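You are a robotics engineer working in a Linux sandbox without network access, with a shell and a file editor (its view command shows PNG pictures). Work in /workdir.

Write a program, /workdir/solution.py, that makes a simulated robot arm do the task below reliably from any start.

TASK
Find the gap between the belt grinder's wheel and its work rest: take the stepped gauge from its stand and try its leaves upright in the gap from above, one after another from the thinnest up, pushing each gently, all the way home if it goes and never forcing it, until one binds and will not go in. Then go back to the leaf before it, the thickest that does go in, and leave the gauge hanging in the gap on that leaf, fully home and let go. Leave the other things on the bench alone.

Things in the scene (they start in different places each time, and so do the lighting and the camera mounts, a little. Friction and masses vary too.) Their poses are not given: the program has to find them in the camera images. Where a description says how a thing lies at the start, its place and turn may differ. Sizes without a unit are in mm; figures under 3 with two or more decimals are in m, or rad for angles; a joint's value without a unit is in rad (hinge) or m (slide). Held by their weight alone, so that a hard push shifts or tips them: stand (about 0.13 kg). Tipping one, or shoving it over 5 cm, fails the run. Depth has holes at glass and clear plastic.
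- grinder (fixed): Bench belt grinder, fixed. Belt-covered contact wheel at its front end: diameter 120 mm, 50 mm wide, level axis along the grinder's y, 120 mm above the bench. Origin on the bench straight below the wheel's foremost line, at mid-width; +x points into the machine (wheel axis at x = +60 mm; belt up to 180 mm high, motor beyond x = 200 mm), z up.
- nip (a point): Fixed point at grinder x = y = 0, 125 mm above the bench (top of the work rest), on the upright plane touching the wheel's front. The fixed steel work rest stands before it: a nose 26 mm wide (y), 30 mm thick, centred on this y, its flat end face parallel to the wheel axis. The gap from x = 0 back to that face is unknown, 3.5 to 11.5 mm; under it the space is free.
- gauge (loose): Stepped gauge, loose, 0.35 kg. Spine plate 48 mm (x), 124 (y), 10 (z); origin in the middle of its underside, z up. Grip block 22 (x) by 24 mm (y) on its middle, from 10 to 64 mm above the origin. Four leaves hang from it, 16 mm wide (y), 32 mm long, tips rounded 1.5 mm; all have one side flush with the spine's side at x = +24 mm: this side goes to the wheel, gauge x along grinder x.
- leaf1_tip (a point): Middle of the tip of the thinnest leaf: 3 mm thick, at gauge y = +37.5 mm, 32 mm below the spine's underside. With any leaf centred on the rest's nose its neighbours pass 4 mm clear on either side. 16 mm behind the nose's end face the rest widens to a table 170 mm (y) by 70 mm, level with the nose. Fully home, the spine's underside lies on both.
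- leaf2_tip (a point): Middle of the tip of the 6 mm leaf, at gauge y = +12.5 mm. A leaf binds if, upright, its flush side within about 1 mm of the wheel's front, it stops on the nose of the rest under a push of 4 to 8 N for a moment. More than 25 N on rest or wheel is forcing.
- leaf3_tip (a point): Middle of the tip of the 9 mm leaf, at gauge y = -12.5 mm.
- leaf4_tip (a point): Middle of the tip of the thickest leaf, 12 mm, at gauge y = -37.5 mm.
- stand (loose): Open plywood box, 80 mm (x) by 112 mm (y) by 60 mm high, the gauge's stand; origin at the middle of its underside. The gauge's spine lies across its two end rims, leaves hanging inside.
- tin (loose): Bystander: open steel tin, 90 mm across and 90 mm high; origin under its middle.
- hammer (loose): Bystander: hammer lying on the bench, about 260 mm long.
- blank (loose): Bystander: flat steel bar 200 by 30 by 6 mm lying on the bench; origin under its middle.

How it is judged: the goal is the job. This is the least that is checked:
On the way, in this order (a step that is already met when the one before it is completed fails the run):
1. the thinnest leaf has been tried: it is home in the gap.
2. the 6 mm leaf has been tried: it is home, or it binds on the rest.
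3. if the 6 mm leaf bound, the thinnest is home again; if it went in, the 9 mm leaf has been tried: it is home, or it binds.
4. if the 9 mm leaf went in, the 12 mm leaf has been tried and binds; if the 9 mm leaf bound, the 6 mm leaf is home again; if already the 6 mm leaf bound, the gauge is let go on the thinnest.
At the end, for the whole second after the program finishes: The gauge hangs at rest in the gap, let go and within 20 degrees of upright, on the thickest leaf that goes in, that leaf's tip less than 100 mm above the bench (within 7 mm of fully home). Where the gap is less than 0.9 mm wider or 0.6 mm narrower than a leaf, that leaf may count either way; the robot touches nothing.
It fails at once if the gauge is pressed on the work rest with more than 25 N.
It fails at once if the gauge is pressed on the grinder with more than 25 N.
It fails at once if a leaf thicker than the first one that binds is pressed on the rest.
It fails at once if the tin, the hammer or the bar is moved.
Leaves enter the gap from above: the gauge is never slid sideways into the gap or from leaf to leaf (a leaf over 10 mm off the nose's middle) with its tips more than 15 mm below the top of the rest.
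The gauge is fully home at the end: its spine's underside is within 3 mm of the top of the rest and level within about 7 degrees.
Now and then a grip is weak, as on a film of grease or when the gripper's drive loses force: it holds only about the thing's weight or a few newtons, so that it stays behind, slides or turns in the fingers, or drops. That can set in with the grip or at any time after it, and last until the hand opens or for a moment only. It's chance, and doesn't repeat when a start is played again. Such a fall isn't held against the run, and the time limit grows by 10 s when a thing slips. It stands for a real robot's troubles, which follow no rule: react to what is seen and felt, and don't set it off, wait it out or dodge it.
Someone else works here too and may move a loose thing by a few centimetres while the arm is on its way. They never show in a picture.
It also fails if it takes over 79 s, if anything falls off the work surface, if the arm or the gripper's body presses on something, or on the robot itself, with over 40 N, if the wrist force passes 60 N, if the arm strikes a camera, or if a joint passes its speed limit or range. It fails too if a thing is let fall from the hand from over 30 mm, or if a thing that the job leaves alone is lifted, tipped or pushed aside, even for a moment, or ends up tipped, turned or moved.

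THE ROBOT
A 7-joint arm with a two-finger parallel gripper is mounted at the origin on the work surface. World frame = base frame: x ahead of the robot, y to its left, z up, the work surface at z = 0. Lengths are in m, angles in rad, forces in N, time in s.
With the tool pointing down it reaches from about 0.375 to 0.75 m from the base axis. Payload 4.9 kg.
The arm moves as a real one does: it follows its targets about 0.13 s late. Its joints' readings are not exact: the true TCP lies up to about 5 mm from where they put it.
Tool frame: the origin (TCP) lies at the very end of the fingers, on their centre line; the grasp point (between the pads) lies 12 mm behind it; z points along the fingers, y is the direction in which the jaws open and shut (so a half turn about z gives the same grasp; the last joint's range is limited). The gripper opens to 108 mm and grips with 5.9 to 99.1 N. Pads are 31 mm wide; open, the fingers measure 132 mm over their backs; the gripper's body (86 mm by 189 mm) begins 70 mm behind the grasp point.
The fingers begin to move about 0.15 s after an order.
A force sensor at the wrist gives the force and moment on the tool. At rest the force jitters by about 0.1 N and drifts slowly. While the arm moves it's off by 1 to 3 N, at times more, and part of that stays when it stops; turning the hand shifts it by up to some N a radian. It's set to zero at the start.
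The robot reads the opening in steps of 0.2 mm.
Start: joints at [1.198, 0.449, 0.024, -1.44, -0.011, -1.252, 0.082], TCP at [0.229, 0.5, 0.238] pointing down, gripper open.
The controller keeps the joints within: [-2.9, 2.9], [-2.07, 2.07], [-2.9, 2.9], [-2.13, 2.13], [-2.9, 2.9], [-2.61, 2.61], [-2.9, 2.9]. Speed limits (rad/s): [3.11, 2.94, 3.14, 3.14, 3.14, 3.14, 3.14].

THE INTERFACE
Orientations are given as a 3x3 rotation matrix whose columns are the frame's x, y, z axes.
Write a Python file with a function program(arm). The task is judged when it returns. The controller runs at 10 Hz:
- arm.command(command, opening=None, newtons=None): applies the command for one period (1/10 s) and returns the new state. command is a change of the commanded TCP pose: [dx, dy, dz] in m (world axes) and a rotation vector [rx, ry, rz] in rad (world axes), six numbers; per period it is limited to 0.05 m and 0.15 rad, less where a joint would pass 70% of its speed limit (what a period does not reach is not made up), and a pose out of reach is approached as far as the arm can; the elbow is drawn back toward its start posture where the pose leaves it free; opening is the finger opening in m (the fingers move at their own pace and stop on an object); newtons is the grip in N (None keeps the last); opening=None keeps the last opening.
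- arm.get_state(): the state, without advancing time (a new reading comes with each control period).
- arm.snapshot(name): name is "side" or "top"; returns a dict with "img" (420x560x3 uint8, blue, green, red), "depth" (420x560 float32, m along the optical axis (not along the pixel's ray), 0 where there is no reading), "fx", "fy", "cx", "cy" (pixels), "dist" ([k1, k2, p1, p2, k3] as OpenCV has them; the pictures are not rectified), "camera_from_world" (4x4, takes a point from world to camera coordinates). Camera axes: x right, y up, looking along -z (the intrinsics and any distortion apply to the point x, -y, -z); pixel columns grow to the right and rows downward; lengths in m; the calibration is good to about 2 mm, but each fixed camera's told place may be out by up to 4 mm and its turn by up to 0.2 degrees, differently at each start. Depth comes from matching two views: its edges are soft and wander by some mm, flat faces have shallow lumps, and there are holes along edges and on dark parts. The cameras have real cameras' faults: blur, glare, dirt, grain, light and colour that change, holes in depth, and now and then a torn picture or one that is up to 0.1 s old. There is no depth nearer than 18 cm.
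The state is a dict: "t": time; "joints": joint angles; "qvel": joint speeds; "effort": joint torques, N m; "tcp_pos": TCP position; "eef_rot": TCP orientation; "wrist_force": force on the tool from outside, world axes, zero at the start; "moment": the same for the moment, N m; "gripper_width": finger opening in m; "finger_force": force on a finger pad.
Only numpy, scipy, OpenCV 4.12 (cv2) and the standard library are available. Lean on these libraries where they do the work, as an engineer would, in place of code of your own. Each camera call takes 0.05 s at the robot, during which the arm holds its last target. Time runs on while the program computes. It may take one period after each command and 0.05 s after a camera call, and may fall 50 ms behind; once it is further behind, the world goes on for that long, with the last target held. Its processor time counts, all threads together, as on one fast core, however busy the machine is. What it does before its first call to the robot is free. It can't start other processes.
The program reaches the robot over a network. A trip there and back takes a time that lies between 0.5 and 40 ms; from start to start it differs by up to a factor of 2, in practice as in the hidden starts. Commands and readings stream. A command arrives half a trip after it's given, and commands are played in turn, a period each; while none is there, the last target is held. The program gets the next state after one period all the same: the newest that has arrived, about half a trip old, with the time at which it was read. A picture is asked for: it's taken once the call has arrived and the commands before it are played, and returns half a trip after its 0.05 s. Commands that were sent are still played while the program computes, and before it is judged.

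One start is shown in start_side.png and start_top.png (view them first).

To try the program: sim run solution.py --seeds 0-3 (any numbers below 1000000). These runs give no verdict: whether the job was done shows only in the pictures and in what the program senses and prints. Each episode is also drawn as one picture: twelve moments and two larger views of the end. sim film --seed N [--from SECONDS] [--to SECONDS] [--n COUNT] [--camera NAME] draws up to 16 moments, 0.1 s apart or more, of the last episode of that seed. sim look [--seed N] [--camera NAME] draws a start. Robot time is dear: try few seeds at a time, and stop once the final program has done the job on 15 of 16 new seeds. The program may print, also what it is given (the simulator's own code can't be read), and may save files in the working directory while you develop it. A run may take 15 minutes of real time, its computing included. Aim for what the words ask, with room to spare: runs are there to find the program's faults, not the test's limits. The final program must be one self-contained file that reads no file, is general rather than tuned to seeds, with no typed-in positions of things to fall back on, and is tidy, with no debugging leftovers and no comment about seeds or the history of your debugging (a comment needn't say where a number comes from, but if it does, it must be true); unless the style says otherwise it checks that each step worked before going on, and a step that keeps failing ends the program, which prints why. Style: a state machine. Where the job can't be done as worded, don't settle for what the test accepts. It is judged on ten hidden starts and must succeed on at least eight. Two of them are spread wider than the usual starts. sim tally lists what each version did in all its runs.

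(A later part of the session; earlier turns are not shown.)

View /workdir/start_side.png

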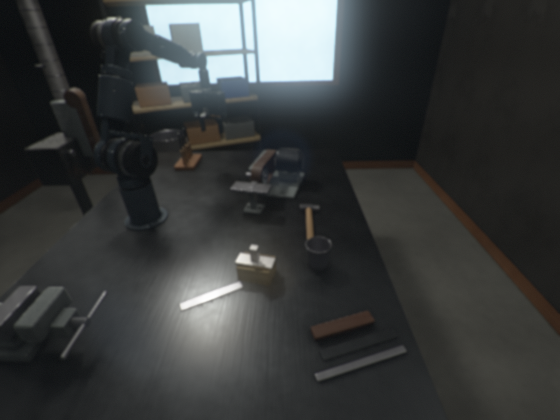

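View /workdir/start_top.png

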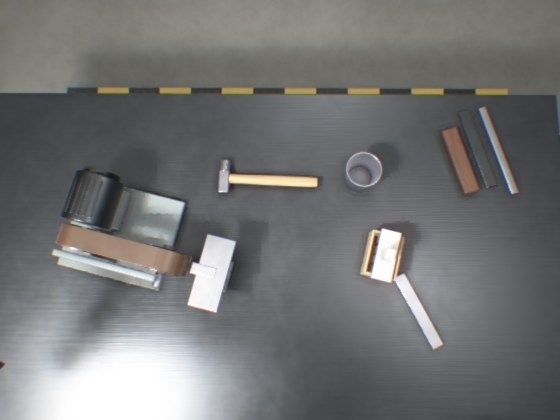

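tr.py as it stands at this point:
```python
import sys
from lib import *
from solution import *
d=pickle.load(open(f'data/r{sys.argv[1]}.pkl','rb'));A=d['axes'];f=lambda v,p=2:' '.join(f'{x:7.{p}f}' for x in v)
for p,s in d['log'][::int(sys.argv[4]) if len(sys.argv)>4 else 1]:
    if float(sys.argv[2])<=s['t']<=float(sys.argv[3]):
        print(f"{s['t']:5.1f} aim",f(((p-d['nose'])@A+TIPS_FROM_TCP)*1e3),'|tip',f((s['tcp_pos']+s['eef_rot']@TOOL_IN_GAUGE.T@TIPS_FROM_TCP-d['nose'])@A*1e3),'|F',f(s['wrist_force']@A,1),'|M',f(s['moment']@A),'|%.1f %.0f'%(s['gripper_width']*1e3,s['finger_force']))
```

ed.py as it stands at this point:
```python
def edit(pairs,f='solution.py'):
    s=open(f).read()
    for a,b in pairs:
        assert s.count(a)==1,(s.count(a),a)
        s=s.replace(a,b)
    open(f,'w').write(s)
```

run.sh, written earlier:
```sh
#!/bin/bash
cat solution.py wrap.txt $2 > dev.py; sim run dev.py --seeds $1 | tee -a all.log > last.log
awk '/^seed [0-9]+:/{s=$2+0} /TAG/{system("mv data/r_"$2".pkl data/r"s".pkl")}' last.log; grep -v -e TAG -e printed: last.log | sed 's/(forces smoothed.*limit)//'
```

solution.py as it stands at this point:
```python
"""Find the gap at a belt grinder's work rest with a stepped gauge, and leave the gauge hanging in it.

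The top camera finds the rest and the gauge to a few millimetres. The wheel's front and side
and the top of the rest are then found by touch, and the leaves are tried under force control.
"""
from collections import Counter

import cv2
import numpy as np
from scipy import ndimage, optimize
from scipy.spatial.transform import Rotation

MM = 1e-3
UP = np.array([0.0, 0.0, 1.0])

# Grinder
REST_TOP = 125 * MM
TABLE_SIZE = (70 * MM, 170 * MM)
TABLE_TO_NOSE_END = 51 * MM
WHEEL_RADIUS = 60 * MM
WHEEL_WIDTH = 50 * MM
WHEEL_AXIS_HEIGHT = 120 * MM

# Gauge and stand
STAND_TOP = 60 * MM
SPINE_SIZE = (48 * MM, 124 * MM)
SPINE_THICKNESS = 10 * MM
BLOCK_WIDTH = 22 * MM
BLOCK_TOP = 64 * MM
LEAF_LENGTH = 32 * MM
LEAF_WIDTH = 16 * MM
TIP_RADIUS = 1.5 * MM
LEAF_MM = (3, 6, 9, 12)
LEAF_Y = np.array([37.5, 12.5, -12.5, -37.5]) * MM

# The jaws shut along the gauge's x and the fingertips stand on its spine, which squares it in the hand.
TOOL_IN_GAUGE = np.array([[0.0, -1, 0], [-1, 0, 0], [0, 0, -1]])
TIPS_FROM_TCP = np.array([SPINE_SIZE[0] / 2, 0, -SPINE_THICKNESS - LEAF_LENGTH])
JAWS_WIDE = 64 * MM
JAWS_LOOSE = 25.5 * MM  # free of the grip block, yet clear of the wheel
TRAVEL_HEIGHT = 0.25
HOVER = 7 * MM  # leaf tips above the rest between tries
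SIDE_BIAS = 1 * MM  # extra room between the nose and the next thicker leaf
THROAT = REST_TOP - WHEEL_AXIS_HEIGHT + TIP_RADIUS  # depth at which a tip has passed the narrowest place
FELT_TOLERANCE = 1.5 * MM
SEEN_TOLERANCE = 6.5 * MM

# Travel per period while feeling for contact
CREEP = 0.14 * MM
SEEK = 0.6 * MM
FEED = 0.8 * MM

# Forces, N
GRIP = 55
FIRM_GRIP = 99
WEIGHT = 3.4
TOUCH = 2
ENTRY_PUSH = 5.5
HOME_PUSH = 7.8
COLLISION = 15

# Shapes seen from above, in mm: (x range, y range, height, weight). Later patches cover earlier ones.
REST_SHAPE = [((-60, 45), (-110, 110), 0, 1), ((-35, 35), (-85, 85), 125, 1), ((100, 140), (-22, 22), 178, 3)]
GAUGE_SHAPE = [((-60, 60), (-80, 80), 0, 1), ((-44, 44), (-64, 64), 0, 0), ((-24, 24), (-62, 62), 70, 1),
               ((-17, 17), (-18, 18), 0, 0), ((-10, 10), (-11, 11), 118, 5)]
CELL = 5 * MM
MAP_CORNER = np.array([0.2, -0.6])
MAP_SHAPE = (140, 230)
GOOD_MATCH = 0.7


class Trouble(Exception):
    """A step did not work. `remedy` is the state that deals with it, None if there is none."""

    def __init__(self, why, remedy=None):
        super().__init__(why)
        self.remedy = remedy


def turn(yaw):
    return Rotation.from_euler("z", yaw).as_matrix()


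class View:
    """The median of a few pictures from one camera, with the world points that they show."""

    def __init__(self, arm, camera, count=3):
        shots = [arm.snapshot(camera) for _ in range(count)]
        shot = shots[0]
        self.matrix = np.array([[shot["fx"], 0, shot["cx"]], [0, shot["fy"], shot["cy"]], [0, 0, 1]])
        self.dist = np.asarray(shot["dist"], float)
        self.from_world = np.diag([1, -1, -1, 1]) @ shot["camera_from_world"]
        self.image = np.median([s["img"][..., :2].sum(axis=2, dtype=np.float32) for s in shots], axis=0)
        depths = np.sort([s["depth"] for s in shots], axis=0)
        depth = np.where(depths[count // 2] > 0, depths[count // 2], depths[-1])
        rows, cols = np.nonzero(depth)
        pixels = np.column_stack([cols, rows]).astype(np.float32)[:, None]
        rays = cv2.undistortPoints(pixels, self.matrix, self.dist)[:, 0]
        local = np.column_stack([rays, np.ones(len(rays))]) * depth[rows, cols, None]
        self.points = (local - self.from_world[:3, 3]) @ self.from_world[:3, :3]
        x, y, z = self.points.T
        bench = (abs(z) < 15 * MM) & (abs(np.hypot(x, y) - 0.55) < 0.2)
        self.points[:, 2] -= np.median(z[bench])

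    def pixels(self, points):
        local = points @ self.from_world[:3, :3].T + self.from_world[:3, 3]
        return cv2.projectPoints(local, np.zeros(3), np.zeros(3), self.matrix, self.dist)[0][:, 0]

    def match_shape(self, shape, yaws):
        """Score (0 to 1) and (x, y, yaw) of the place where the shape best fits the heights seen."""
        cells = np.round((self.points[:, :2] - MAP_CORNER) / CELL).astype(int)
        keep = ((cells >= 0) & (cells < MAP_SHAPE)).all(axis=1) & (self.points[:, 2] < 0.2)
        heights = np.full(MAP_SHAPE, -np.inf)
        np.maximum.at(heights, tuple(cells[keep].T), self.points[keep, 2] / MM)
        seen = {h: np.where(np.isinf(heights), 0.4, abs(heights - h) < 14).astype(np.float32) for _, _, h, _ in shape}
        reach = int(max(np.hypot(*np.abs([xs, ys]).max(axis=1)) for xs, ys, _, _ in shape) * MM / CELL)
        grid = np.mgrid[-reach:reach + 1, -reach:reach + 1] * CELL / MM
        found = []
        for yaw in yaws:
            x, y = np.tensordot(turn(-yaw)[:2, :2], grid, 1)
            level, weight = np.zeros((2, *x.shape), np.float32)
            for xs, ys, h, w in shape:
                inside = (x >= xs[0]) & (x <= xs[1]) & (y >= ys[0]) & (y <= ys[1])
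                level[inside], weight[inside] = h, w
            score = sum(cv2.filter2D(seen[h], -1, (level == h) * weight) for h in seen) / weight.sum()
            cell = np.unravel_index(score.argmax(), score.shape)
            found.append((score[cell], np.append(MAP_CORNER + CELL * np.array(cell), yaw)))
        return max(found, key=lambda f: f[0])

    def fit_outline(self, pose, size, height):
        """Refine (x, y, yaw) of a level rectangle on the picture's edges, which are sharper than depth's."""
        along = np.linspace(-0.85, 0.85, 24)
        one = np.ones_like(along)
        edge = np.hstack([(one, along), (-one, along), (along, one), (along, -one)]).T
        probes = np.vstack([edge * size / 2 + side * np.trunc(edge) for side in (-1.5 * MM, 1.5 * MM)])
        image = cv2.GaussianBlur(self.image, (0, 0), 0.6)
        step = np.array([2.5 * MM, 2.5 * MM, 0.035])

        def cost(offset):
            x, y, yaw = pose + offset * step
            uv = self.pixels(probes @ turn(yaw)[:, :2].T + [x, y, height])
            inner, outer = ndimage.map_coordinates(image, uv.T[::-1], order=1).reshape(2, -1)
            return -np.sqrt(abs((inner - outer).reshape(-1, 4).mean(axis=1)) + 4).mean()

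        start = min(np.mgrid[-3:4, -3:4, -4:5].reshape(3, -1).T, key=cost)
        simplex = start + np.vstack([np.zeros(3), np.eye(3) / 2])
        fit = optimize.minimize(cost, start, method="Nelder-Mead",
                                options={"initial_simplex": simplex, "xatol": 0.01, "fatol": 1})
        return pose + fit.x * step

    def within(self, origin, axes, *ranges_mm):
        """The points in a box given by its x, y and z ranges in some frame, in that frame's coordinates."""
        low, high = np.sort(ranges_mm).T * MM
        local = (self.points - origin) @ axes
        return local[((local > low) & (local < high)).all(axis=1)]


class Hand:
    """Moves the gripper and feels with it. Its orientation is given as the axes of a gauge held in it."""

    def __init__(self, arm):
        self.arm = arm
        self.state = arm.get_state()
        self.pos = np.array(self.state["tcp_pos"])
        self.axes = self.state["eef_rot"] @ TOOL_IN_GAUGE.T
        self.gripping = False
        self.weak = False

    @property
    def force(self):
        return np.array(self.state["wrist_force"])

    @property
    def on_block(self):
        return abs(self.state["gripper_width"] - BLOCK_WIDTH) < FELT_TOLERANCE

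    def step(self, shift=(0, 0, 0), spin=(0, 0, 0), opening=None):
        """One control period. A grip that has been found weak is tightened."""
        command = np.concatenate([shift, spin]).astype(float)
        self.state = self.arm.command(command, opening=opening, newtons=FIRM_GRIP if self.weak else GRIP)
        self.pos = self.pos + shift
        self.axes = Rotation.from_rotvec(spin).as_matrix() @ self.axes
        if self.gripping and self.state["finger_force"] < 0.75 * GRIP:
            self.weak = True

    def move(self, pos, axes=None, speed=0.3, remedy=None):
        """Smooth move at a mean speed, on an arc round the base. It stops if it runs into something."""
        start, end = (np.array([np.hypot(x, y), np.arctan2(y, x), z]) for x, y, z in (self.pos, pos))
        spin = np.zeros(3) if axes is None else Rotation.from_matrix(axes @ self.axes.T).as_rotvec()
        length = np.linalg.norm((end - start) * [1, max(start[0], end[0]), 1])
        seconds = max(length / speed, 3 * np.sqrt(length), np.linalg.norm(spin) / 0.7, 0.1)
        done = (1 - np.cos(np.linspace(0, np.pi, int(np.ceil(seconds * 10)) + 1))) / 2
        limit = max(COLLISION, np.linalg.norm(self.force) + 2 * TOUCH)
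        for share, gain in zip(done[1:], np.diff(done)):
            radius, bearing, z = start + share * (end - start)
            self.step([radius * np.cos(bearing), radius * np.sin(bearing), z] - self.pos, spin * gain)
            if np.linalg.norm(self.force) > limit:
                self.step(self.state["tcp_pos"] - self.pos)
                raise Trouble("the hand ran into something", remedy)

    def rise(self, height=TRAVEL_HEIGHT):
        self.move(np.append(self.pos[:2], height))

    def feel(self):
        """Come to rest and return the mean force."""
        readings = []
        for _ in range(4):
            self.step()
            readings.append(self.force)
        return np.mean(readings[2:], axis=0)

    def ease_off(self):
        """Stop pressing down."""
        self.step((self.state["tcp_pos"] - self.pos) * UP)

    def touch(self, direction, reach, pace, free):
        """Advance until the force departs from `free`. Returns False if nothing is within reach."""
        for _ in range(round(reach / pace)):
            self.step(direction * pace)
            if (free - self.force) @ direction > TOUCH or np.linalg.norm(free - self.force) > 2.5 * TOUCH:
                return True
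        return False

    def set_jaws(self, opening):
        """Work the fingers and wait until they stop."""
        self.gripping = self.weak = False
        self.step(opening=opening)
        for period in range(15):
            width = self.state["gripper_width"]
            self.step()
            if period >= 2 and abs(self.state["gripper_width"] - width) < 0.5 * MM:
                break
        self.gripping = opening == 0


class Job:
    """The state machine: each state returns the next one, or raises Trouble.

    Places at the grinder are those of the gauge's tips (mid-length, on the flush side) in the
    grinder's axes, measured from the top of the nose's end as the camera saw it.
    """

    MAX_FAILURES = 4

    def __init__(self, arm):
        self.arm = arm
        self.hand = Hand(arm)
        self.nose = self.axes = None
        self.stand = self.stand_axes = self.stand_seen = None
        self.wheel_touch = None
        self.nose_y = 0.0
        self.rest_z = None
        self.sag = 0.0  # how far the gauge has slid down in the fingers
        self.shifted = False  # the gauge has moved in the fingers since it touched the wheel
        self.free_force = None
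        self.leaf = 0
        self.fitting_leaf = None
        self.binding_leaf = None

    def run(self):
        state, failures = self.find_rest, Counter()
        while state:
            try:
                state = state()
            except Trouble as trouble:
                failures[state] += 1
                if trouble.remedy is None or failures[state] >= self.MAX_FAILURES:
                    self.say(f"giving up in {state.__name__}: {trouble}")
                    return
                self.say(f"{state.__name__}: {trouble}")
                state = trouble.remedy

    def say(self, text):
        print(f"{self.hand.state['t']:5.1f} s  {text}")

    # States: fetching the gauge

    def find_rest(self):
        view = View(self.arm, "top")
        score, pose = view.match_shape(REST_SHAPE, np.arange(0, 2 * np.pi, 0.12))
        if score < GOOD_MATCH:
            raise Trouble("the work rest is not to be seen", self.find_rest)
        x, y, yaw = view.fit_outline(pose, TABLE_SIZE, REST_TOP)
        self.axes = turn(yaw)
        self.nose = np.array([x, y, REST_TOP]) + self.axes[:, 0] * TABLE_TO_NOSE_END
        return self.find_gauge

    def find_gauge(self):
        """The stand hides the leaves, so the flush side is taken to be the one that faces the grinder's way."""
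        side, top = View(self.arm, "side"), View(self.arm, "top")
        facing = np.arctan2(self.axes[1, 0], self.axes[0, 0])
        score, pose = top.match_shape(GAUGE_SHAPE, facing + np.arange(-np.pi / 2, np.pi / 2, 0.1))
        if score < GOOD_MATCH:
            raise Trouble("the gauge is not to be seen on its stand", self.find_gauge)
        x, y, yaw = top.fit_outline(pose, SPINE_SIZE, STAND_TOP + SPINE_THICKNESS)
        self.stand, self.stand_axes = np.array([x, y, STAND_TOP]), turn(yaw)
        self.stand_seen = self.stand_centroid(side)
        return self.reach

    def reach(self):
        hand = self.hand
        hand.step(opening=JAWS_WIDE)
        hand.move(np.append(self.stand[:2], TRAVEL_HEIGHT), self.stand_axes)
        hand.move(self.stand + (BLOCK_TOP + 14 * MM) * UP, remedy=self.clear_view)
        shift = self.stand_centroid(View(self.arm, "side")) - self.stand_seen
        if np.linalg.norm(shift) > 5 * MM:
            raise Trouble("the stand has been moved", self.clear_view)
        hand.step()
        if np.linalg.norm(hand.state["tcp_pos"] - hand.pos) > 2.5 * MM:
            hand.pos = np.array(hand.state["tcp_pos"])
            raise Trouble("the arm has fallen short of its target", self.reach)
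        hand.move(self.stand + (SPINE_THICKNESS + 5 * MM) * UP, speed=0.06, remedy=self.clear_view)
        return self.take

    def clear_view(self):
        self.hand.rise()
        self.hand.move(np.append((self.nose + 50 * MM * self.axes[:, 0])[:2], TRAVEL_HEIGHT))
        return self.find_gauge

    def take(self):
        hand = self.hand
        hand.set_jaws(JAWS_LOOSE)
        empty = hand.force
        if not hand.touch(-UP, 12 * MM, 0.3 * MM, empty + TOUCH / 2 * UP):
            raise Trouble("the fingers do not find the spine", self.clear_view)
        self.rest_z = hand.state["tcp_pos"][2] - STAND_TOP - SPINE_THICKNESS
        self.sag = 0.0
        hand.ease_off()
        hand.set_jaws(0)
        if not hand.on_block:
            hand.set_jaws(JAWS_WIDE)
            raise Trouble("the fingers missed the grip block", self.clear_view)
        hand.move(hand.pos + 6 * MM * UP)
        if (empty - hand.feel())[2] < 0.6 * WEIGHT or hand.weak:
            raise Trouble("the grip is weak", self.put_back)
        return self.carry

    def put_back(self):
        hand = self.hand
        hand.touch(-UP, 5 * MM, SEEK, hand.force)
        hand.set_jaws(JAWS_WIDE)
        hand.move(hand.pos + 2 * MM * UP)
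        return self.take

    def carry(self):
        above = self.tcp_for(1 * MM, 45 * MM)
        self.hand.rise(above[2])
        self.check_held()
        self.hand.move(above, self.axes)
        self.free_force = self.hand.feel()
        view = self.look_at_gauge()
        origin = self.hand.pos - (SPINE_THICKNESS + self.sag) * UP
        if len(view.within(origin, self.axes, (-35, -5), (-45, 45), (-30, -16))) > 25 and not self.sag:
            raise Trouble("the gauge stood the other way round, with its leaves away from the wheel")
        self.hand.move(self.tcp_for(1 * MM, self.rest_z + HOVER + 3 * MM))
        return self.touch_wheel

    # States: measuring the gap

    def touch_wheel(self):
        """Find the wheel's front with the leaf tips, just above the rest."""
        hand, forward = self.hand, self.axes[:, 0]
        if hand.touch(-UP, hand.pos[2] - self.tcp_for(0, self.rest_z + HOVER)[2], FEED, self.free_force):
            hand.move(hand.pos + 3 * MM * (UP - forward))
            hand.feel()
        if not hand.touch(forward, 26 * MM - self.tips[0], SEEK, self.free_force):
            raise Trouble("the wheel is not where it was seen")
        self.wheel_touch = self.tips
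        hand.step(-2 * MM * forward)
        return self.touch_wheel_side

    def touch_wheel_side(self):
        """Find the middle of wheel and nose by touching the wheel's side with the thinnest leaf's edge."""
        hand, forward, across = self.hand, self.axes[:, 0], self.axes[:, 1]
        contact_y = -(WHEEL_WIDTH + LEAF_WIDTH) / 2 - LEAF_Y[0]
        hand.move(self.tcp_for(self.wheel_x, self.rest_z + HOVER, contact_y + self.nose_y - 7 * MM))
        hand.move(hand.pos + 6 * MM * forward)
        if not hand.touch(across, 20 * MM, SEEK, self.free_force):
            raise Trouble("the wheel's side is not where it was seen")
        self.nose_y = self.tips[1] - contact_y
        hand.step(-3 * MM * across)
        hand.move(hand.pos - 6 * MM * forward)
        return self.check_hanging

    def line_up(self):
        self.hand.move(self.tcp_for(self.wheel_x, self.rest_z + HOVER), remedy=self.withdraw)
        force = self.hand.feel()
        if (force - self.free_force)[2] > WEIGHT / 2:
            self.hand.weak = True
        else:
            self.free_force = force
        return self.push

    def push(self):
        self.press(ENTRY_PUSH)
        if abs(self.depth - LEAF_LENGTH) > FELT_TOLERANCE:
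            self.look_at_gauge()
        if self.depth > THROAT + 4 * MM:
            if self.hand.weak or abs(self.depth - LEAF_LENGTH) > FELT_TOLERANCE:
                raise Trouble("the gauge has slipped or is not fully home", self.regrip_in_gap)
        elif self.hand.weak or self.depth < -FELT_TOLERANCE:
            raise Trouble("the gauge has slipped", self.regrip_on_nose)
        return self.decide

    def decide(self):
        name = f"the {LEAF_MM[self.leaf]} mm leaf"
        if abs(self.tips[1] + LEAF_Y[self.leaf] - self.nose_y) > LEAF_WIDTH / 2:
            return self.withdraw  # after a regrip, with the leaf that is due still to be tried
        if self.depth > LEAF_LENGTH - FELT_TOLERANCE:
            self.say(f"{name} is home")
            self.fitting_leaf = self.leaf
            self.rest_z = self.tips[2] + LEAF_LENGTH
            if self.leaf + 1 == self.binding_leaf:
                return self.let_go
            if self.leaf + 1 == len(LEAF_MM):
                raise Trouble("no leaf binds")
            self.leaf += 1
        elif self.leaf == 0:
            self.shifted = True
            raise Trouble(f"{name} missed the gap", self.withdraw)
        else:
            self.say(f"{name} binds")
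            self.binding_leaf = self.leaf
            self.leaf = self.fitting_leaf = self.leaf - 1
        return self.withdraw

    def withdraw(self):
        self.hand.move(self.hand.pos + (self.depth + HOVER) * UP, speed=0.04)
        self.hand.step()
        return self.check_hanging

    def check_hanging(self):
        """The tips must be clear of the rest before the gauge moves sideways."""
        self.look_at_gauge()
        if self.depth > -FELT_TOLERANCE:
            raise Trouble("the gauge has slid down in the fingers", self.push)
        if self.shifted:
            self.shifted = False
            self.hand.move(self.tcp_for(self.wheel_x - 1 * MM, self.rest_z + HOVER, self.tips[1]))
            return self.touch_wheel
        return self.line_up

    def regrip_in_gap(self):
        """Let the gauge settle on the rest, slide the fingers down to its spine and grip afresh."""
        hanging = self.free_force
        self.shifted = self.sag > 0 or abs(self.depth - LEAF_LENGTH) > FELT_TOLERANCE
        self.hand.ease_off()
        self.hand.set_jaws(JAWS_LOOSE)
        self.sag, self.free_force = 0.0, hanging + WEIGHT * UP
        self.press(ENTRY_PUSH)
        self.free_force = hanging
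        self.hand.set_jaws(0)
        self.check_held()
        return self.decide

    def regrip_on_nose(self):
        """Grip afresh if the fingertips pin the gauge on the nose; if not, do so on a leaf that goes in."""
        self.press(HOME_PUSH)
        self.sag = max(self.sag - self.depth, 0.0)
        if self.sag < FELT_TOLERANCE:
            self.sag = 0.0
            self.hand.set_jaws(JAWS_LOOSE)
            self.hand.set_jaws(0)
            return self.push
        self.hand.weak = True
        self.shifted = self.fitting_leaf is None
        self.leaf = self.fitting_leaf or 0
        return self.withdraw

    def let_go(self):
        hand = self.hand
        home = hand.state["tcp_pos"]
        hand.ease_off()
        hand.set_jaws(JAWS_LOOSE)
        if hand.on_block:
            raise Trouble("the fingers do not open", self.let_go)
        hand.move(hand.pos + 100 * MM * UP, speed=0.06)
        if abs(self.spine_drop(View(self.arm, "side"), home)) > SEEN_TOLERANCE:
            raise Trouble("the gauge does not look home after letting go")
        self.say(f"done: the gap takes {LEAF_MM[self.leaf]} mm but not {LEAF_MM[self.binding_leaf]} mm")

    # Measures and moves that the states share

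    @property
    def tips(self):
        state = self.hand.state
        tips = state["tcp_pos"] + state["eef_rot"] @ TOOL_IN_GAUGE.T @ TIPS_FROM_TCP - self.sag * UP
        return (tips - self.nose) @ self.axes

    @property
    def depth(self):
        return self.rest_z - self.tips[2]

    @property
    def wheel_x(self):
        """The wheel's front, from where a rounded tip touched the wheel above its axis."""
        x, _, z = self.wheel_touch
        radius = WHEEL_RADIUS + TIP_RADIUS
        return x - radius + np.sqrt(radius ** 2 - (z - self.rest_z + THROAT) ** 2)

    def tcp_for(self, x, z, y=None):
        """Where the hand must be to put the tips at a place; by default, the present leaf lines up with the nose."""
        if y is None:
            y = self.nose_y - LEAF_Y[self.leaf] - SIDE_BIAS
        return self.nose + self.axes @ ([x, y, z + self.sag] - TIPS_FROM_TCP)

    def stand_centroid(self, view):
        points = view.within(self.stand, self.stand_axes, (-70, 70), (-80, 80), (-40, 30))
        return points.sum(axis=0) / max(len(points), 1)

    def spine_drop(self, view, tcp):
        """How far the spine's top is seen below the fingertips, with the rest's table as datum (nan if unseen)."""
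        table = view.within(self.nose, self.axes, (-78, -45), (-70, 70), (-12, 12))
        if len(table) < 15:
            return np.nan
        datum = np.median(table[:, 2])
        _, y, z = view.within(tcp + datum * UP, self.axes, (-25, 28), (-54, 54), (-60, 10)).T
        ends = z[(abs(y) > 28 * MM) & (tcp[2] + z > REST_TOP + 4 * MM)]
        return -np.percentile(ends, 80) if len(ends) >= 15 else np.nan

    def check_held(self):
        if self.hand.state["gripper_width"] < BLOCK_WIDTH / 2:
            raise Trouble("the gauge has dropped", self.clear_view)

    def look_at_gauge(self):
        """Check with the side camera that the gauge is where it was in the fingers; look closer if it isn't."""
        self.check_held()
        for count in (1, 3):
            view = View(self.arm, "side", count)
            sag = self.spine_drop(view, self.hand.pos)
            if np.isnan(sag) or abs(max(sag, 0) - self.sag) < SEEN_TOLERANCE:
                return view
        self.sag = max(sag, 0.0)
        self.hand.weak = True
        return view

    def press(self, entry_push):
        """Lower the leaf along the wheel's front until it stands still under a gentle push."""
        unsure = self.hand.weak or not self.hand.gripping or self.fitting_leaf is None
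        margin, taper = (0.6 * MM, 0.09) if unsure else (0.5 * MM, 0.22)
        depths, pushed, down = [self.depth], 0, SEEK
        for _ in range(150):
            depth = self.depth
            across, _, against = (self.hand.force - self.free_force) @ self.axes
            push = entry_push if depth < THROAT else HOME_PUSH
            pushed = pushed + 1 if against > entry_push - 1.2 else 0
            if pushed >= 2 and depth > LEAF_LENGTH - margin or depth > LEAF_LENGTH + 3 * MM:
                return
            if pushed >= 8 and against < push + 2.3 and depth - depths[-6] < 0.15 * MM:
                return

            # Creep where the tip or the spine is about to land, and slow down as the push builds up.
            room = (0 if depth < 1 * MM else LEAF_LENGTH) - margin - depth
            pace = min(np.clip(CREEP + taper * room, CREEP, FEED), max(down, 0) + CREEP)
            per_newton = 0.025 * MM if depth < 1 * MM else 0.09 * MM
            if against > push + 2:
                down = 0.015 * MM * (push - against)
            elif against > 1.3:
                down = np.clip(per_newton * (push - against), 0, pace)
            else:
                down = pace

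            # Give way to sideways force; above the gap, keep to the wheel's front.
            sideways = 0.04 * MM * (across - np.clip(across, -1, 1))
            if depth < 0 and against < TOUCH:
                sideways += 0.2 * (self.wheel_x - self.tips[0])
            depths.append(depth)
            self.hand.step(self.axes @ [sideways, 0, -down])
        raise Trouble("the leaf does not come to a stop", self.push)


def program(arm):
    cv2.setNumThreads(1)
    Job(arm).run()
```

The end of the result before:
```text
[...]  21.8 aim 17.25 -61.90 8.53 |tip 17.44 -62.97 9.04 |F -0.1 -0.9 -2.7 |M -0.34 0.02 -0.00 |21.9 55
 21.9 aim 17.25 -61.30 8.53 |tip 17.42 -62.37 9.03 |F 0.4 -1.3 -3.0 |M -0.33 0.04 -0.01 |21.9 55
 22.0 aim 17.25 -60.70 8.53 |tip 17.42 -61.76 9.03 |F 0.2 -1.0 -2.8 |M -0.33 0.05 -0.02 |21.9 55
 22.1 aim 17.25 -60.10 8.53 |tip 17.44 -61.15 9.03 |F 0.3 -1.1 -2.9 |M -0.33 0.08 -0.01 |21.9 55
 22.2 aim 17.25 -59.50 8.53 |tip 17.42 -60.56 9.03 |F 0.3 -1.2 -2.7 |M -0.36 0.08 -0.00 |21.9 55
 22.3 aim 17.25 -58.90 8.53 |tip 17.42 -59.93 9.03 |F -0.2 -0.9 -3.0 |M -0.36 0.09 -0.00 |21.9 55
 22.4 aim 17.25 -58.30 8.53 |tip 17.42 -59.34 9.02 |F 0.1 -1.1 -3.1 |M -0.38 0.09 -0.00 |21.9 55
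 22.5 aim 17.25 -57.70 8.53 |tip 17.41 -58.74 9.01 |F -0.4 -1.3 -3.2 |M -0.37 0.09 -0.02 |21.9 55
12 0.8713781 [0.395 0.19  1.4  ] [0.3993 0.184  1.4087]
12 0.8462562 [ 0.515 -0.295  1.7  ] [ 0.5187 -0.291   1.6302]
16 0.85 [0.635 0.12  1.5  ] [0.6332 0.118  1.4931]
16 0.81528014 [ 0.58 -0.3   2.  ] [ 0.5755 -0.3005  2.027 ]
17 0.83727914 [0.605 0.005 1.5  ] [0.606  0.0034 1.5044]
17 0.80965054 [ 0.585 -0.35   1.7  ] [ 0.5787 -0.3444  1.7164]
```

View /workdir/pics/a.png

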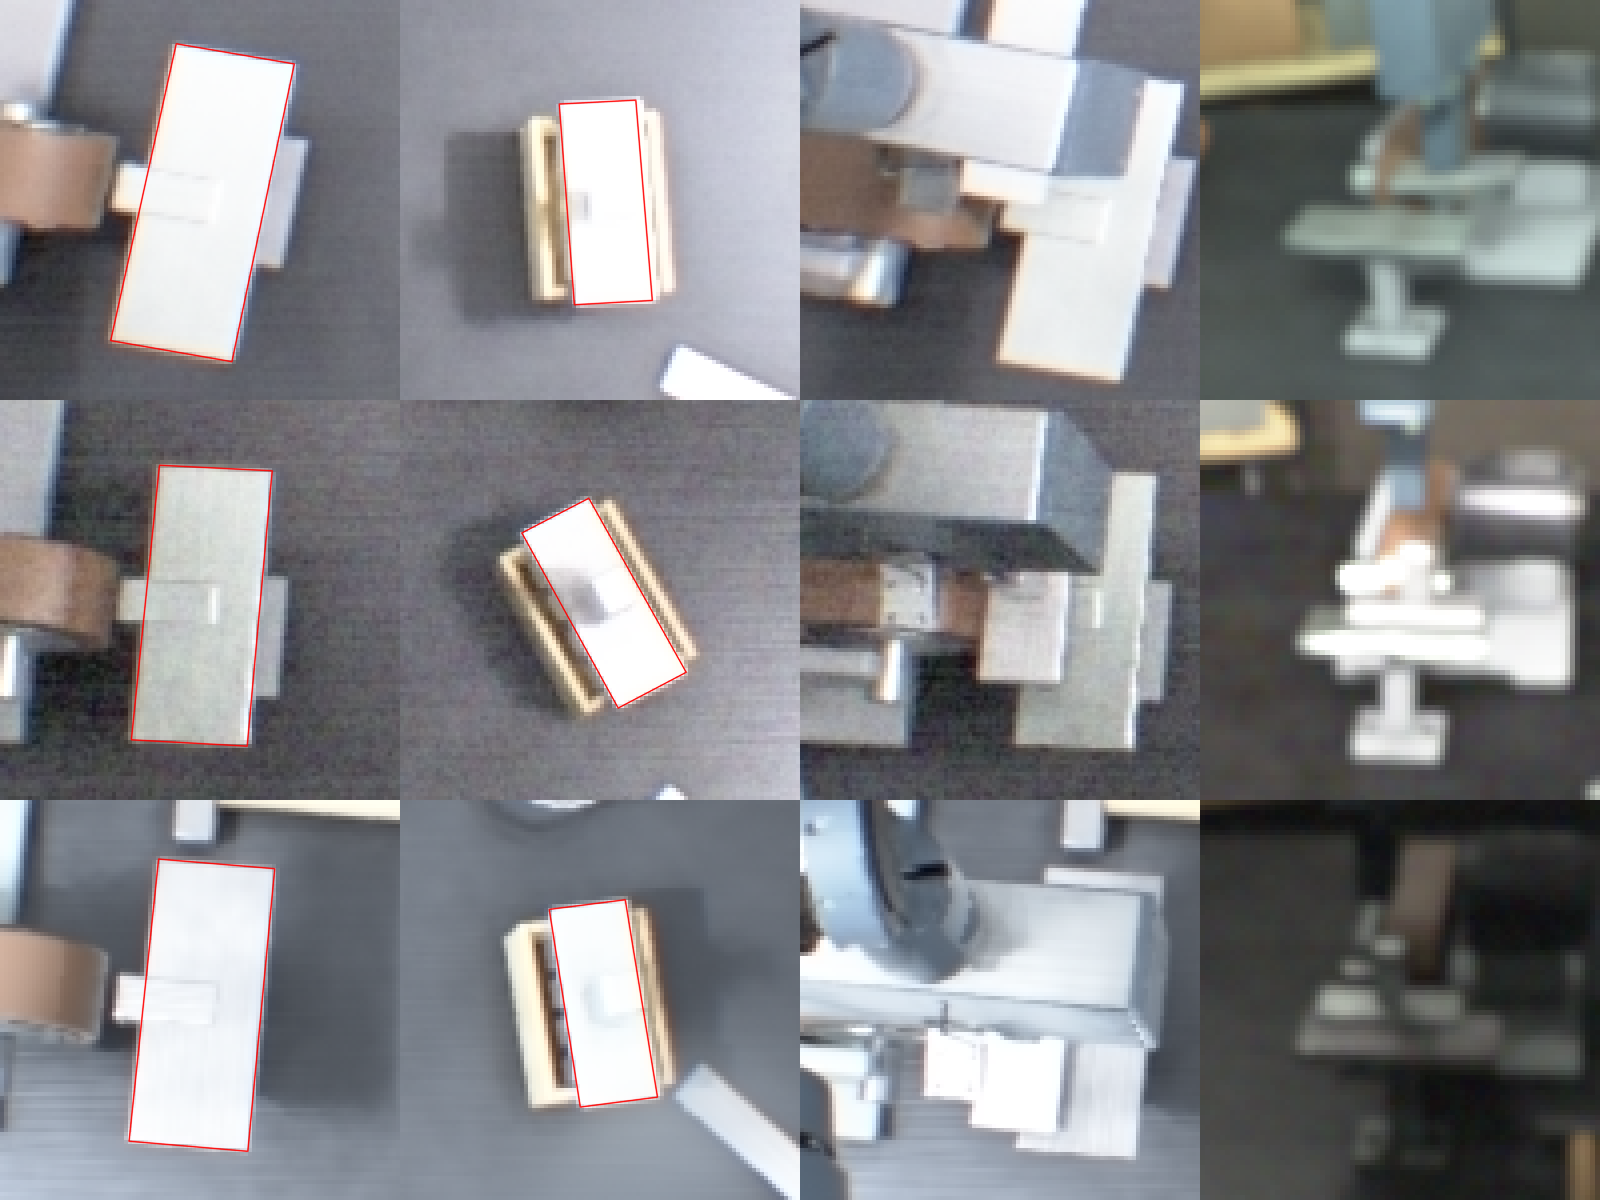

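```bash
cd /workdir; for s in 15 18; do python3 tr.py $s 18.4 20.4 | tr -s ' ' | awk '$4<-62'|tail -9; echo; done; python3 - <<'E'
from ed import edit
s=open('solution.py').read()
def between(a,b): return s[s.index(a):s.index(b)]
edit([("HOME_PUSH = 7.8","HOME_PUSH = 10"),("ENTRY_PUSH = 5.5","ENTRY_PUSH = 5.2"),("SEEN_TOLERANCE = 6.5","SEEN_TOLERANCE = 7.5"),
("COLLISION = 15\n","COLLISION = 15\n\n# A sideways touch shows sooner in the wrist's moment than in its force. N m\nGRAZE = 0.13\nFIRM_TOUCH = 0.4\n"),
('''    def set_jaws(''','''    def graze(self, direction, reach):
        """Advance level until the tips touch something, and back off. Returns the state at contact, or None."""
        axis = np.cross(UP, direction)
        self.step()
        self.step()
        free = self.state["moment"] @ axis
        for _ in range(round(reach / SEEK)):
            self.step(direction * SEEK)
            if self.state["moment"] @ axis - free > GRAZE:
                contact = self.state
                self.step(-direction * 2.5 * MM)
                if self.state["moment"] @ axis - free < FIRM_TOUCH:
                    self.weak = True  # the arm ran on for a period, and the gauge gave way
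                self.step()
                return contact
        return None

    def set_jaws('''),
("self.tcp_for(1 * MM, 45 * MM)","self.tcp_for(3 * MM, 45 * MM)"),
("self.tcp_for(1 * MM, self.rest_z + HOVER + 3 * MM)","self.tcp_for(3 * MM, self.hover_z + 4 * MM)"),
(between("        if hand.touch(-UP, hand.pos[2]","    def touch_wheel_side"),'''        hand.touch(-UP, hand.pos[2] - self.tcp_for(0, self.hover_z)[2], FEED, self.free_force)
        if np.linalg.norm(hand.force - self.free_force) > TOUCH:
            hand.move(hand.pos + 3 * MM * (UP - forward))
        contact = hand.graze(forward, 28 * MM - self.tips[0])
        if contact is None:
            raise Trouble("the wheel is not where it was seen", self.carry)
        self.wheel_touch = self.tips_in(contact)
        return self.touch_wheel_side

'''),
(between("        hand.move(self.tcp_for(self.wheel_x, self.rest_z + HOVER, contact_y","        hand.move(hand.pos - 6 * MM"),'''        hand.move(self.tcp_for(self.wheel_x, self.hover_z, contact_y + self.nose_y - 6 * MM))
        hand.move(hand.pos + 7 * MM * forward, remedy=self.carry)
        contact = hand.graze(across, 20 * MM)
        if contact is None:
            raise Trouble("the wheel's side is not where it was seen", self.carry)
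        self.nose_y = self.tips_in(contact)[1] - contact_y
'''),
("hand.pos - 6 * MM * forward","hand.pos - 7 * MM * forward"),
("self.tcp_for(self.wheel_x, self.rest_z + HOVER), remedy","self.tcp_for(self.entry_x, self.hover_z), remedy"),
("self.tcp_for(self.wheel_x - 1 * MM, self.rest_z + HOVER,","self.tcp_for(self.wheel_x - 1 * MM, self.hover_z,"),
("(self.depth + HOVER) * UP","(self.hover_z - self.tips[2]) * UP"),
("    def push(self):\n        self.press(ENTRY_PUSH)","    def push(self):\n        self.press(HOME_PUSH if self.leaf == self.fitting_leaf else ENTRY_PUSH)"),
('''    @property
    def tips(self):
        state = self.hand.state
''','''    def tips_in(self, state):
'''),
('''    @property
    def depth(self):''','''    @property
    def tips(self):
        return self.tips_in(self.hand.state)

    @property
    def depth(self):'''),
('''    def tcp_for(''','''    @property
    def hover_z(self):
        """In a weak grip the gauge may hang lower than is known, so it gets more room."""
        return self.rest_z + HOVER + 5 * MM * self.hand.weak

    @property
    def entry_x(self):
        """A gauge that hung low felt the wheel too near; the thinnest leaf then rides down the wheel's curve."""
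        return self.wheel_x + 1.3 * MM * (self.hand.weak and self.fitting_leaf is None)

    def tcp_for('''),
("0.2 * (self.wheel_x - self.tips[0])","0.2 * (self.entry_x - self.tips[0])"),
("        datum = np.median(table[:, 2])\n","        datum = np.median(table[:, 2])\n        tcp = tcp - self.rest_z * UP\n"),
("depths, pushed, down = [self.depth], 0, SEEK","depths, pushed, down, before = [self.depth], 0, SEEK, 0.0"),
("against > entry_push - 1.2","against > ENTRY_PUSH - 1"),
("pushed >= 8 and against < push + 2.3 and depth - depths[-6] < 0.15 * MM","pushed >= 8 and push - 1 < against < push + 2.7 and depth - depths[-6] < 0.15 * MM"),
(between("            per_newton = ","            # Give way"),'''            if against > push + 2.3:
                down = 0.015 * MM * (push - against)
            elif against > 1 and depth < 1 * MM:
                down = np.clip(0.03 * MM * (push - against - 2 * max(against - before, 0)), 0, pace)
            elif against > 1.3:
                down = np.clip((0.13 if depth < THROAT else 0.2) * MM * (push - against), 0, pace)
            else:
                down = pace

'''),
("            depths.append(depth)\n","            depths.append(depth)\n            before = against\n"),
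])
E
./run.sh 12; ./run.sh 7; ./run.sh 16
```

```text
 19.2 aim 15.19 -68.50 8.34 |tip 15.39 -69.50 8.82 |F -0.3 -0.3 -3.0 |M -0.03 0.01 -0.00 |21.9 55
 19.3 aim 15.19 -67.90 8.34 |tip 15.39 -68.92 8.82 |F -0.3 0.0 -3.0 |M -0.02 0.00 -0.01 |21.9 55
 19.4 aim 15.19 -67.30 8.34 |tip 15.40 -68.52 8.86 |F -0.1 -0.7 -2.9 |M -0.27 0.03 -0.00 |21.9 55
 19.5 aim 15.19 -66.70 8.34 |tip 15.39 -68.45 8.98 |F -0.4 -2.7 -3.5 |M -0.76 0.08 -0.04 |21.9 55
 19.6 aim 15.19 -69.70 8.34 |tip 15.40 -68.36 9.12 |F -0.0 -3.9 -3.8 |M -1.19 0.06 -0.09 |21.9 55
 19.7 aim 13.68 -69.71 8.34 |tip 15.34 -68.49 9.40 |F 0.2 -1.1 -2.3 |M -0.33 -0.03 -0.03 |21.9 55
 19.8 aim 10.68 -69.71 8.34 |tip 14.59 -68.80 9.14 |F 0.2 0.1 -2.7 |M -0.05 -0.02 -0.00 |21.9 55
 19.9 aim 9.19 -69.70 8.34 |tip 12.68 -69.27 8.96 |F -0.0 0.6 -3.0 |M 0.00 0.02 0.00 |21.9 55
 20.1 aim 9.22 -67.47 8.34 |tip 9.78 -69.45 8.35 |F -0.6 -0.2 -2.9 |M -0.03 0.04 0.00 |21.9 55

 19.3 aim 12.54 -67.90 8.37 |tip 13.05 -68.81 8.82 |F -0.0 -0.8 -3.6 |M -0.00 0.01 -0.00 |21.9 55
 19.4 aim 12.54 -67.30 8.37 |tip 12.92 -68.27 8.85 |F -0.3 -0.5 -3.4 |M 0.01 0.01 -0.01 |21.9 55
 19.5 aim 12.54 -66.70 8.37 |tip 12.85 -68.08 8.93 |F 0.1 -2.3 -4.0 |M -0.42 0.02 -0.05 |21.9 55
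 19.6 aim 12.54 -66.10 8.37 |tip 12.86 -68.00 9.05 |F -0.2 -4.1 -4.3 |M -0.99 -0.00 -0.09 |21.9 55
 19.7 aim 12.54 -69.10 8.37 |tip 12.83 -67.91 9.18 |F -0.2 -5.9 -4.7 |M -1.51 0.00 -0.13 |21.9 56
 19.8 aim 11.04 -69.11 8.37 |tip 12.77 -68.05 9.58 |F 0.0 -2.1 -3.7 |M -0.50 -0.01 -0.06 |21.9 55
 19.9 aim 8.04 -69.11 8.37 |tip 12.21 -68.17 9.30 |F -0.3 0.1 -4.0 |M 0.06 0.00 -0.00 |21.9 55
 20.0 aim 6.54 -69.10 8.37 |tip 10.19 -68.45 8.72 |F 0.4 -0.1 -2.9 |M -0.03 0.02 -0.01 |21.9 55
 20.2 aim 6.59 -66.87 8.37 |tip 6.86 -68.96 8.59 |F -0.2 -0.7 -3.5 |M -0.05 0.03 -0.02 |21.9 55

seed 12: ran (58.48 s, 1.17 s of it while the program computed)
  peaks : {'wrist_N': 11.03, 'joint_speed': 0.25}
    DBG flip 2 restz 1.51
    DBG depth 32.19 x-wheel -0.27 n 84 F [-1.5 -0.1  7.4] max [1.9 0.9 7.4]
     31.6 s  the 3 mm leaf is home
    DBG depth 32.03 x-wheel -0.26 n 68 F [-1.1  1.6  7.9] max [1.9 1.6 7.9]
     40.4 s  the 6 mm leaf is home
    DBG depth 2.32 x-wheel 0.42 n 37 F [ 0.7 -2.3  5.4] max [2.5 2.3 8.1]
     46.1 s  the 9 mm leaf binds
    DBG depth 32.00 x-wheel -0.21 n 67 F [-1.7  0.7  8.5] max [2.3 0.7 8.5]
     54.2 s  the 6 mm leaf is home
     56.4 s  done: the gap takes 6 mm but not 9 mm
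    DBG nose_y 5.7 drops [-1.8 -3.2 -2.1 -2.4 -5.1 -3.6  1.2]
    END 56.7083
seed 12 drawn, picture: /workdir/pics/film_43_12.png
1 run
seed 7: ran (65.98 s, 1.32 s of it while the program computed)
  peaks : {'wrist_N': 13.09, 'joint_speed': 0.22}
    DBG flip 1 restz 1.25
    DBG depth 31.43 x-wheel -0.05 n 79 F [-0.4  1.4  7.8] max [0.6 1.4 7.8]
     30.2 s  the 3 mm leaf is home
    DBG depth 32.04 x-wheel -0.03 n 67 F [-1.   1.2  6.8] max [1.  1.2 6.8]
     39.0 s  the 6 mm leaf is home
    DBG depth 31.58 x-wheel 0.25 n 69 F [1.9 0.6 6.7] max [3.1 0.9 7.6]
     47.9 s  the 9 mm leaf is home
    DBG depth 0.91 x-wheel 0.02 n 33 F [0.6 0.6 7.8] max [0.8 1.5 8.5]
     53.3 s  the 12 mm leaf binds
    DBG depth 31.76 x-wheel 0.15 n 68 F [1.8 0.  6.5] max [3.3 0.7 7.7]
     61.6 s  the 9 mm leaf is home
     63.8 s  done: the gap takes 9 mm but not 12 mm
    DBG nose_y 1.5 drops [ 4.8 -0.1 -1.7 -1.6 -2.2 -2.  -1.5 -1.6]
    DBG ff 1 [(61.9, 16)]
    END 64.125
seed 7 drawn, picture: /workdir/pics/film_44_7.png
1 run
seed 16: ran (58.85 s, 0.88 s of it while the program computed)
  peaks : {'wrist_N': 12.5, 'joint_speed': 0.28}
    DBG flip 5 restz 1.68
    DBG depth 31.65 x-wheel -0.20 n 81 F [-0.3  0.9  6.7] max [2.1 0.9 6.7]
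     32.1 s  the 3 mm leaf is home
    DBG depth 32.13 x-wheel -0.25 n 68 F [-1.3  1.3  5.8] max [1.7 1.3 5.8]
     40.9 s  the 6 mm leaf is home
    DBG depth 0.25 x-wheel 0.01 n 34 F [ 0.1 -0.   6.4] max [0.7 1.9 9.2]
     46.3 s  the 9 mm leaf binds
    DBG depth 32.00 x-wheel -0.29 n 68 F [-0.2  2.   8.2] max [0.8 2.  8.2]
     54.5 s  the 6 mm leaf is home
     56.6 s  done: the gap takes 6 mm but not 9 mm
    DBG nose_y 6.6 drops [5.9 3.3 3.2 3.3 2.1 4.1 nan]
    DBG ff 1 [(54.8, 18)]
    END 56.9917
seed 16 drawn, picture: /workdir/pics/film_45_16.png
1 run
```

```bash
cd /workdir; python3 - <<'E'
from ed import edit
edit([("        return -np.percentile(ends, 80) if len(ends) >= 15 else np.nan\n",
'''        if len(ends) < 15:  # nothing stands out from the table, so the spine lies on it
            return tcp[2] - REST_TOP - SPINE_THICKNESS
        return -np.percentile(ends, 80)
'''),
('''        if abs(self.spine_drop(View(self.arm, "side"), home)) > SEEN_TOLERANCE:
''','''        view = View(self.arm, "side")
        block = view.within(home, self.axes, (-25, 25), (-15, 15), (15, 55))
        if len(block) < 10 or self.spine_drop(view, home) < -2 * SEEN_TOLERANCE:
'''),])
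edit([("        if len(s.drops)==1:","        if not s.hand.gripping:print('DBG block',len(v.within(t,s.axes,(-25,25),(-15,15),(15,55))))\n        if len(s.drops)==1:")],'wrap.txt')
E
cat > inj.txt <<'E'

_J=Job
class Job(_J):
    def run(s):
        name,leaf,delay,dur=INJ;a=s.arm;cmd=a.command;orig=getattr(s,name);S={'n':None,'on':False}
        def st():
            if S['n'] is None and s.leaf==leaf:S['n']=0
            return orig()
        st.__name__=name;setattr(s,name,st)
        def command(c,opening=None,newtons=None):
            if S['n'] is not None:
                if opening is not None:S['on']=False
                elif S['n']==delay:S['on']=True;opening=.0224;print('INJECT',INJ,round(s.hand.state['t'],1))
                elif S['on'] and S['n']==delay+dur:S['on']=False;opening=0
                S['n']+=1
            return cmd(c,opening=opening,newtons=newtons)
        a.command=command;_J.run(s)
E
inj(){ (cat inj.txt; echo "INJ=$2") > p3.txt; ./run.sh $1 p3.txt | grep -v -e drawn -e '1 run'; }
inj 20 "('push',1,35,999)"; inj 21 "('withdraw',1,3,2)"; inj 15 "('line_up',2,8,999)"; inj 22 "('touch_wheel_side',0,14,999)"
```

```text
seed 20: ran (58.26 s, 1.32 s of it while the program computed)
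  peaks : {'wrist_N': 12.12, 'joint_speed': 0.22}
    DBG flip 1 restz 1.68
    DBG depth 31.96 x-wheel -0.24 n 83 F [-0.4  1.2  7.5] max [1.9 1.2 7.5]
     30.1 s  the 3 mm leaf is home
    INJECT ('push', 1, 35, 999) 35.7
    DBG depth 31.74 x-wheel 0.00 n 64 F [-0.2  0.4  4.6] max [1.1 0.6 5.1]
     38.5 s  push: the gauge has slipped or is not fully home
    DBG depth 32.15 x-wheel 0.04 n 15 F [1.3 1.6 7.9] max [1.3 1.6 7.9]
     40.8 s  the 6 mm leaf is home
    DBG depth 0.44 x-wheel 0.19 n 27 F [ 1.8 -0.2  6.1] max [2.  0.7 6.1]
     45.6 s  the 9 mm leaf binds
    DBG depth 31.96 x-wheel -0.11 n 68 F [0.7 1.2 8.2] max [0.7 1.2 8.2]
     53.9 s  the 6 mm leaf is home
    DBG block 62
     56.0 s  done: the gap takes 6 mm but not 9 mm
    DBG nose_y 1.0 drops [-0.4  1.3  3.6  0.1 -1.4 -0.3 -1.1]
    DBG ff 2 [(35.9, 3), (54.1, 3)]
    END 56.4167
seed 21: ran (75.14 s, 1.36 s of it while the program computed)
  peaks : {'wrist_N': 13.02, 'joint_speed': 0.22}
    DBG flip 0 restz 1.76
    DBG depth 32.19 x-wheel -0.29 n 84 F [-0.6  0.5  7.5] max [1.8 0.7 7.5]
     29.7 s  the 3 mm leaf is home
    INJECT ('withdraw', 1, 3, 2) 30.0
     30.8 s  check_hanging: the gauge has slid down in the fingers
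    DBG depth 29.97 x-wheel -0.22 n 36 F [-0.4  1.7 12.3] max [ 0.5  2.5 12.4]
     34.8 s  push: the gauge has slipped or is not fully home
    DBG depth 32.23 x-wheel -0.18 n 44 F [0.3 1.8 7.3] max [0.5 1.8 7.3]
    DBG depth 32.04 x-wheel -0.44 n 89 F [-0.8  1.6  7.5] max [2.2 1.6 7.5]
     55.9 s  push: the gauge has slipped or is not fully home
    DBG depth 32.28 x-wheel -0.13 n 14 F [0.8 1.6 9. ] max [0.8 1.6 9. ]
     58.1 s  the 6 mm leaf is home
    DBG depth 0.06 x-wheel 0.03 n 25 F [-0.1  0.1  7.8] max [0.4 1.  9. ]
     62.6 s  the 9 mm leaf binds
    DBG depth 31.97 x-wheel -0.24 n 67 F [-0.8  1.1  8.6] max [2.1 1.1 8.6]
     70.7 s  the 6 mm leaf is home
    DBG block 63
     72.9 s  done: the gap takes 6 mm but not 9 mm
    DBG nose_y 3.5 drops [-0.2  3.1 21.5 19.3  7.   2.8  0.8  3.8  4.1  0.   2.6  1.4]
    DBG ff 7 [(30.2, 19), (30.3, 1), (30.5, 99), (35.4, 55), (35.5, 11), (56.2, 12), (71.0, 20)]
    END 73.2833
seed 15: ran (62.69 s, 1.06 s of it while the program computed)
  peaks : {'wrist_N': 12.14, 'joint_speed': 0.24}
    DBG flip 2 restz 1.33
    DBG depth 31.61 x-wheel -0.05 n 80 F [-1.4  1.2  7.8] max [1.4 1.2 7.8]
     28.9 s  the 3 mm leaf is home
    DBG depth 32.04 x-wheel -0.18 n 67 F [-0.4  1.3  7.3] max [2.  1.3 7.3]
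     37.6 s  the 6 mm leaf is home
    INJECT ('line_up', 2, 8, 999) 39.5
    DBG depth -5.93 x-wheel -0.05 n 13 F [-1.6  0.6  6.8] max [1.8 1.1 7.6]
     40.9 s  push: the gauge has slipped
    DBG depth 9.05 x-wheel -0.11 n 29 F [-0.8  1.6 11.8] max [ 1.6  1.9 12.2]
    DBG depth 0.65 x-wheel 0.02 n 12 F [-0.6 -1.9  7.7] max [ 1.4  1.9 14.1]
     46.0 s  the 9 mm leaf binds
    DBG depth 28.80 x-wheel -0.64 n 80 F [-0.5 -1.2 12.6] max [ 1.8  1.2 15.5]
     55.3 s  push: the gauge has slipped or is not fully home
    DBG depth 32.37 x-wheel -0.14 n 21 F [0.  1.7 7.6] max [0.6 1.7 7.6]
     58.4 s  the 6 mm leaf is home
    DBG block 61
     60.5 s  done: the gap takes 6 mm but not 9 mm
    DBG nose_y 2.0 drops [ 3.3  4.3  1.4 -1.6  7.7  8.3  3.   2.4  0.6  1. ]
    DBG ff 3 [(39.8, 7), (55.8, 0), (58.6, 2)]
    END 60.8833
seed 22: ran (79.41 s, 1.17 s of it while the program computed)
  peaks : {'wrist_N': 9.05, 'joint_speed': 0.22}
    DBG flip 0 restz 1.68
    INJECT ('touch_wheel_side', 0, 14, 999) 19.4
     20.2 s  check_hanging: the gauge has slid down in the fingers
    DBG depth 32.45 x-wheel 0.18 n 3 F [ 0.8 -0.4  4.4] max [0.8 0.7 4.4]
     20.9 s  push: the gauge has slipped or is not fully home
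    DBG depth 32.42 x-wheel -0.09 n 109 F [-0.6  0.9  7.9] max [0.9 0.9 7.9]
     36.8 s  touch_wheel: the wheel is not where it was seen
    DBG depth 32.44 x-wheel -0.60 n 86 F [0.4 1.5 8.3] max [2.7 1.5 8.3]
     55.2 s  the 3 mm leaf is home
    DBG depth 32.03 x-wheel -0.45 n 67 F [0.1 2.1 8.2] max [2.4 2.1 8.2]
     63.9 s  the 6 mm leaf is home
    DBG depth 0.32 x-wheel 0.04 n 25 F [1.2 0.7 7.2] max [1.2 1.1 7.2]
     68.4 s  the 9 mm leaf binds
    DBG depth 32.00 x-wheel -0.59 n 67 F [0.7 1.1 9.4] max [2.4 1.1 9.4]
     76.5 s  the 6 mm leaf is home
     77.5 s  giving up in let_go: DEV TIMEOUT
    DBG nose_y -0.1 drops [-4.2 35.4 40.   0.9 -2.6 -4.4 -1.9 -1.9 -2.  -2.3]
    DBG ff 2 [(19.6, 20), (76.8, 21)]
    END 77.55
```

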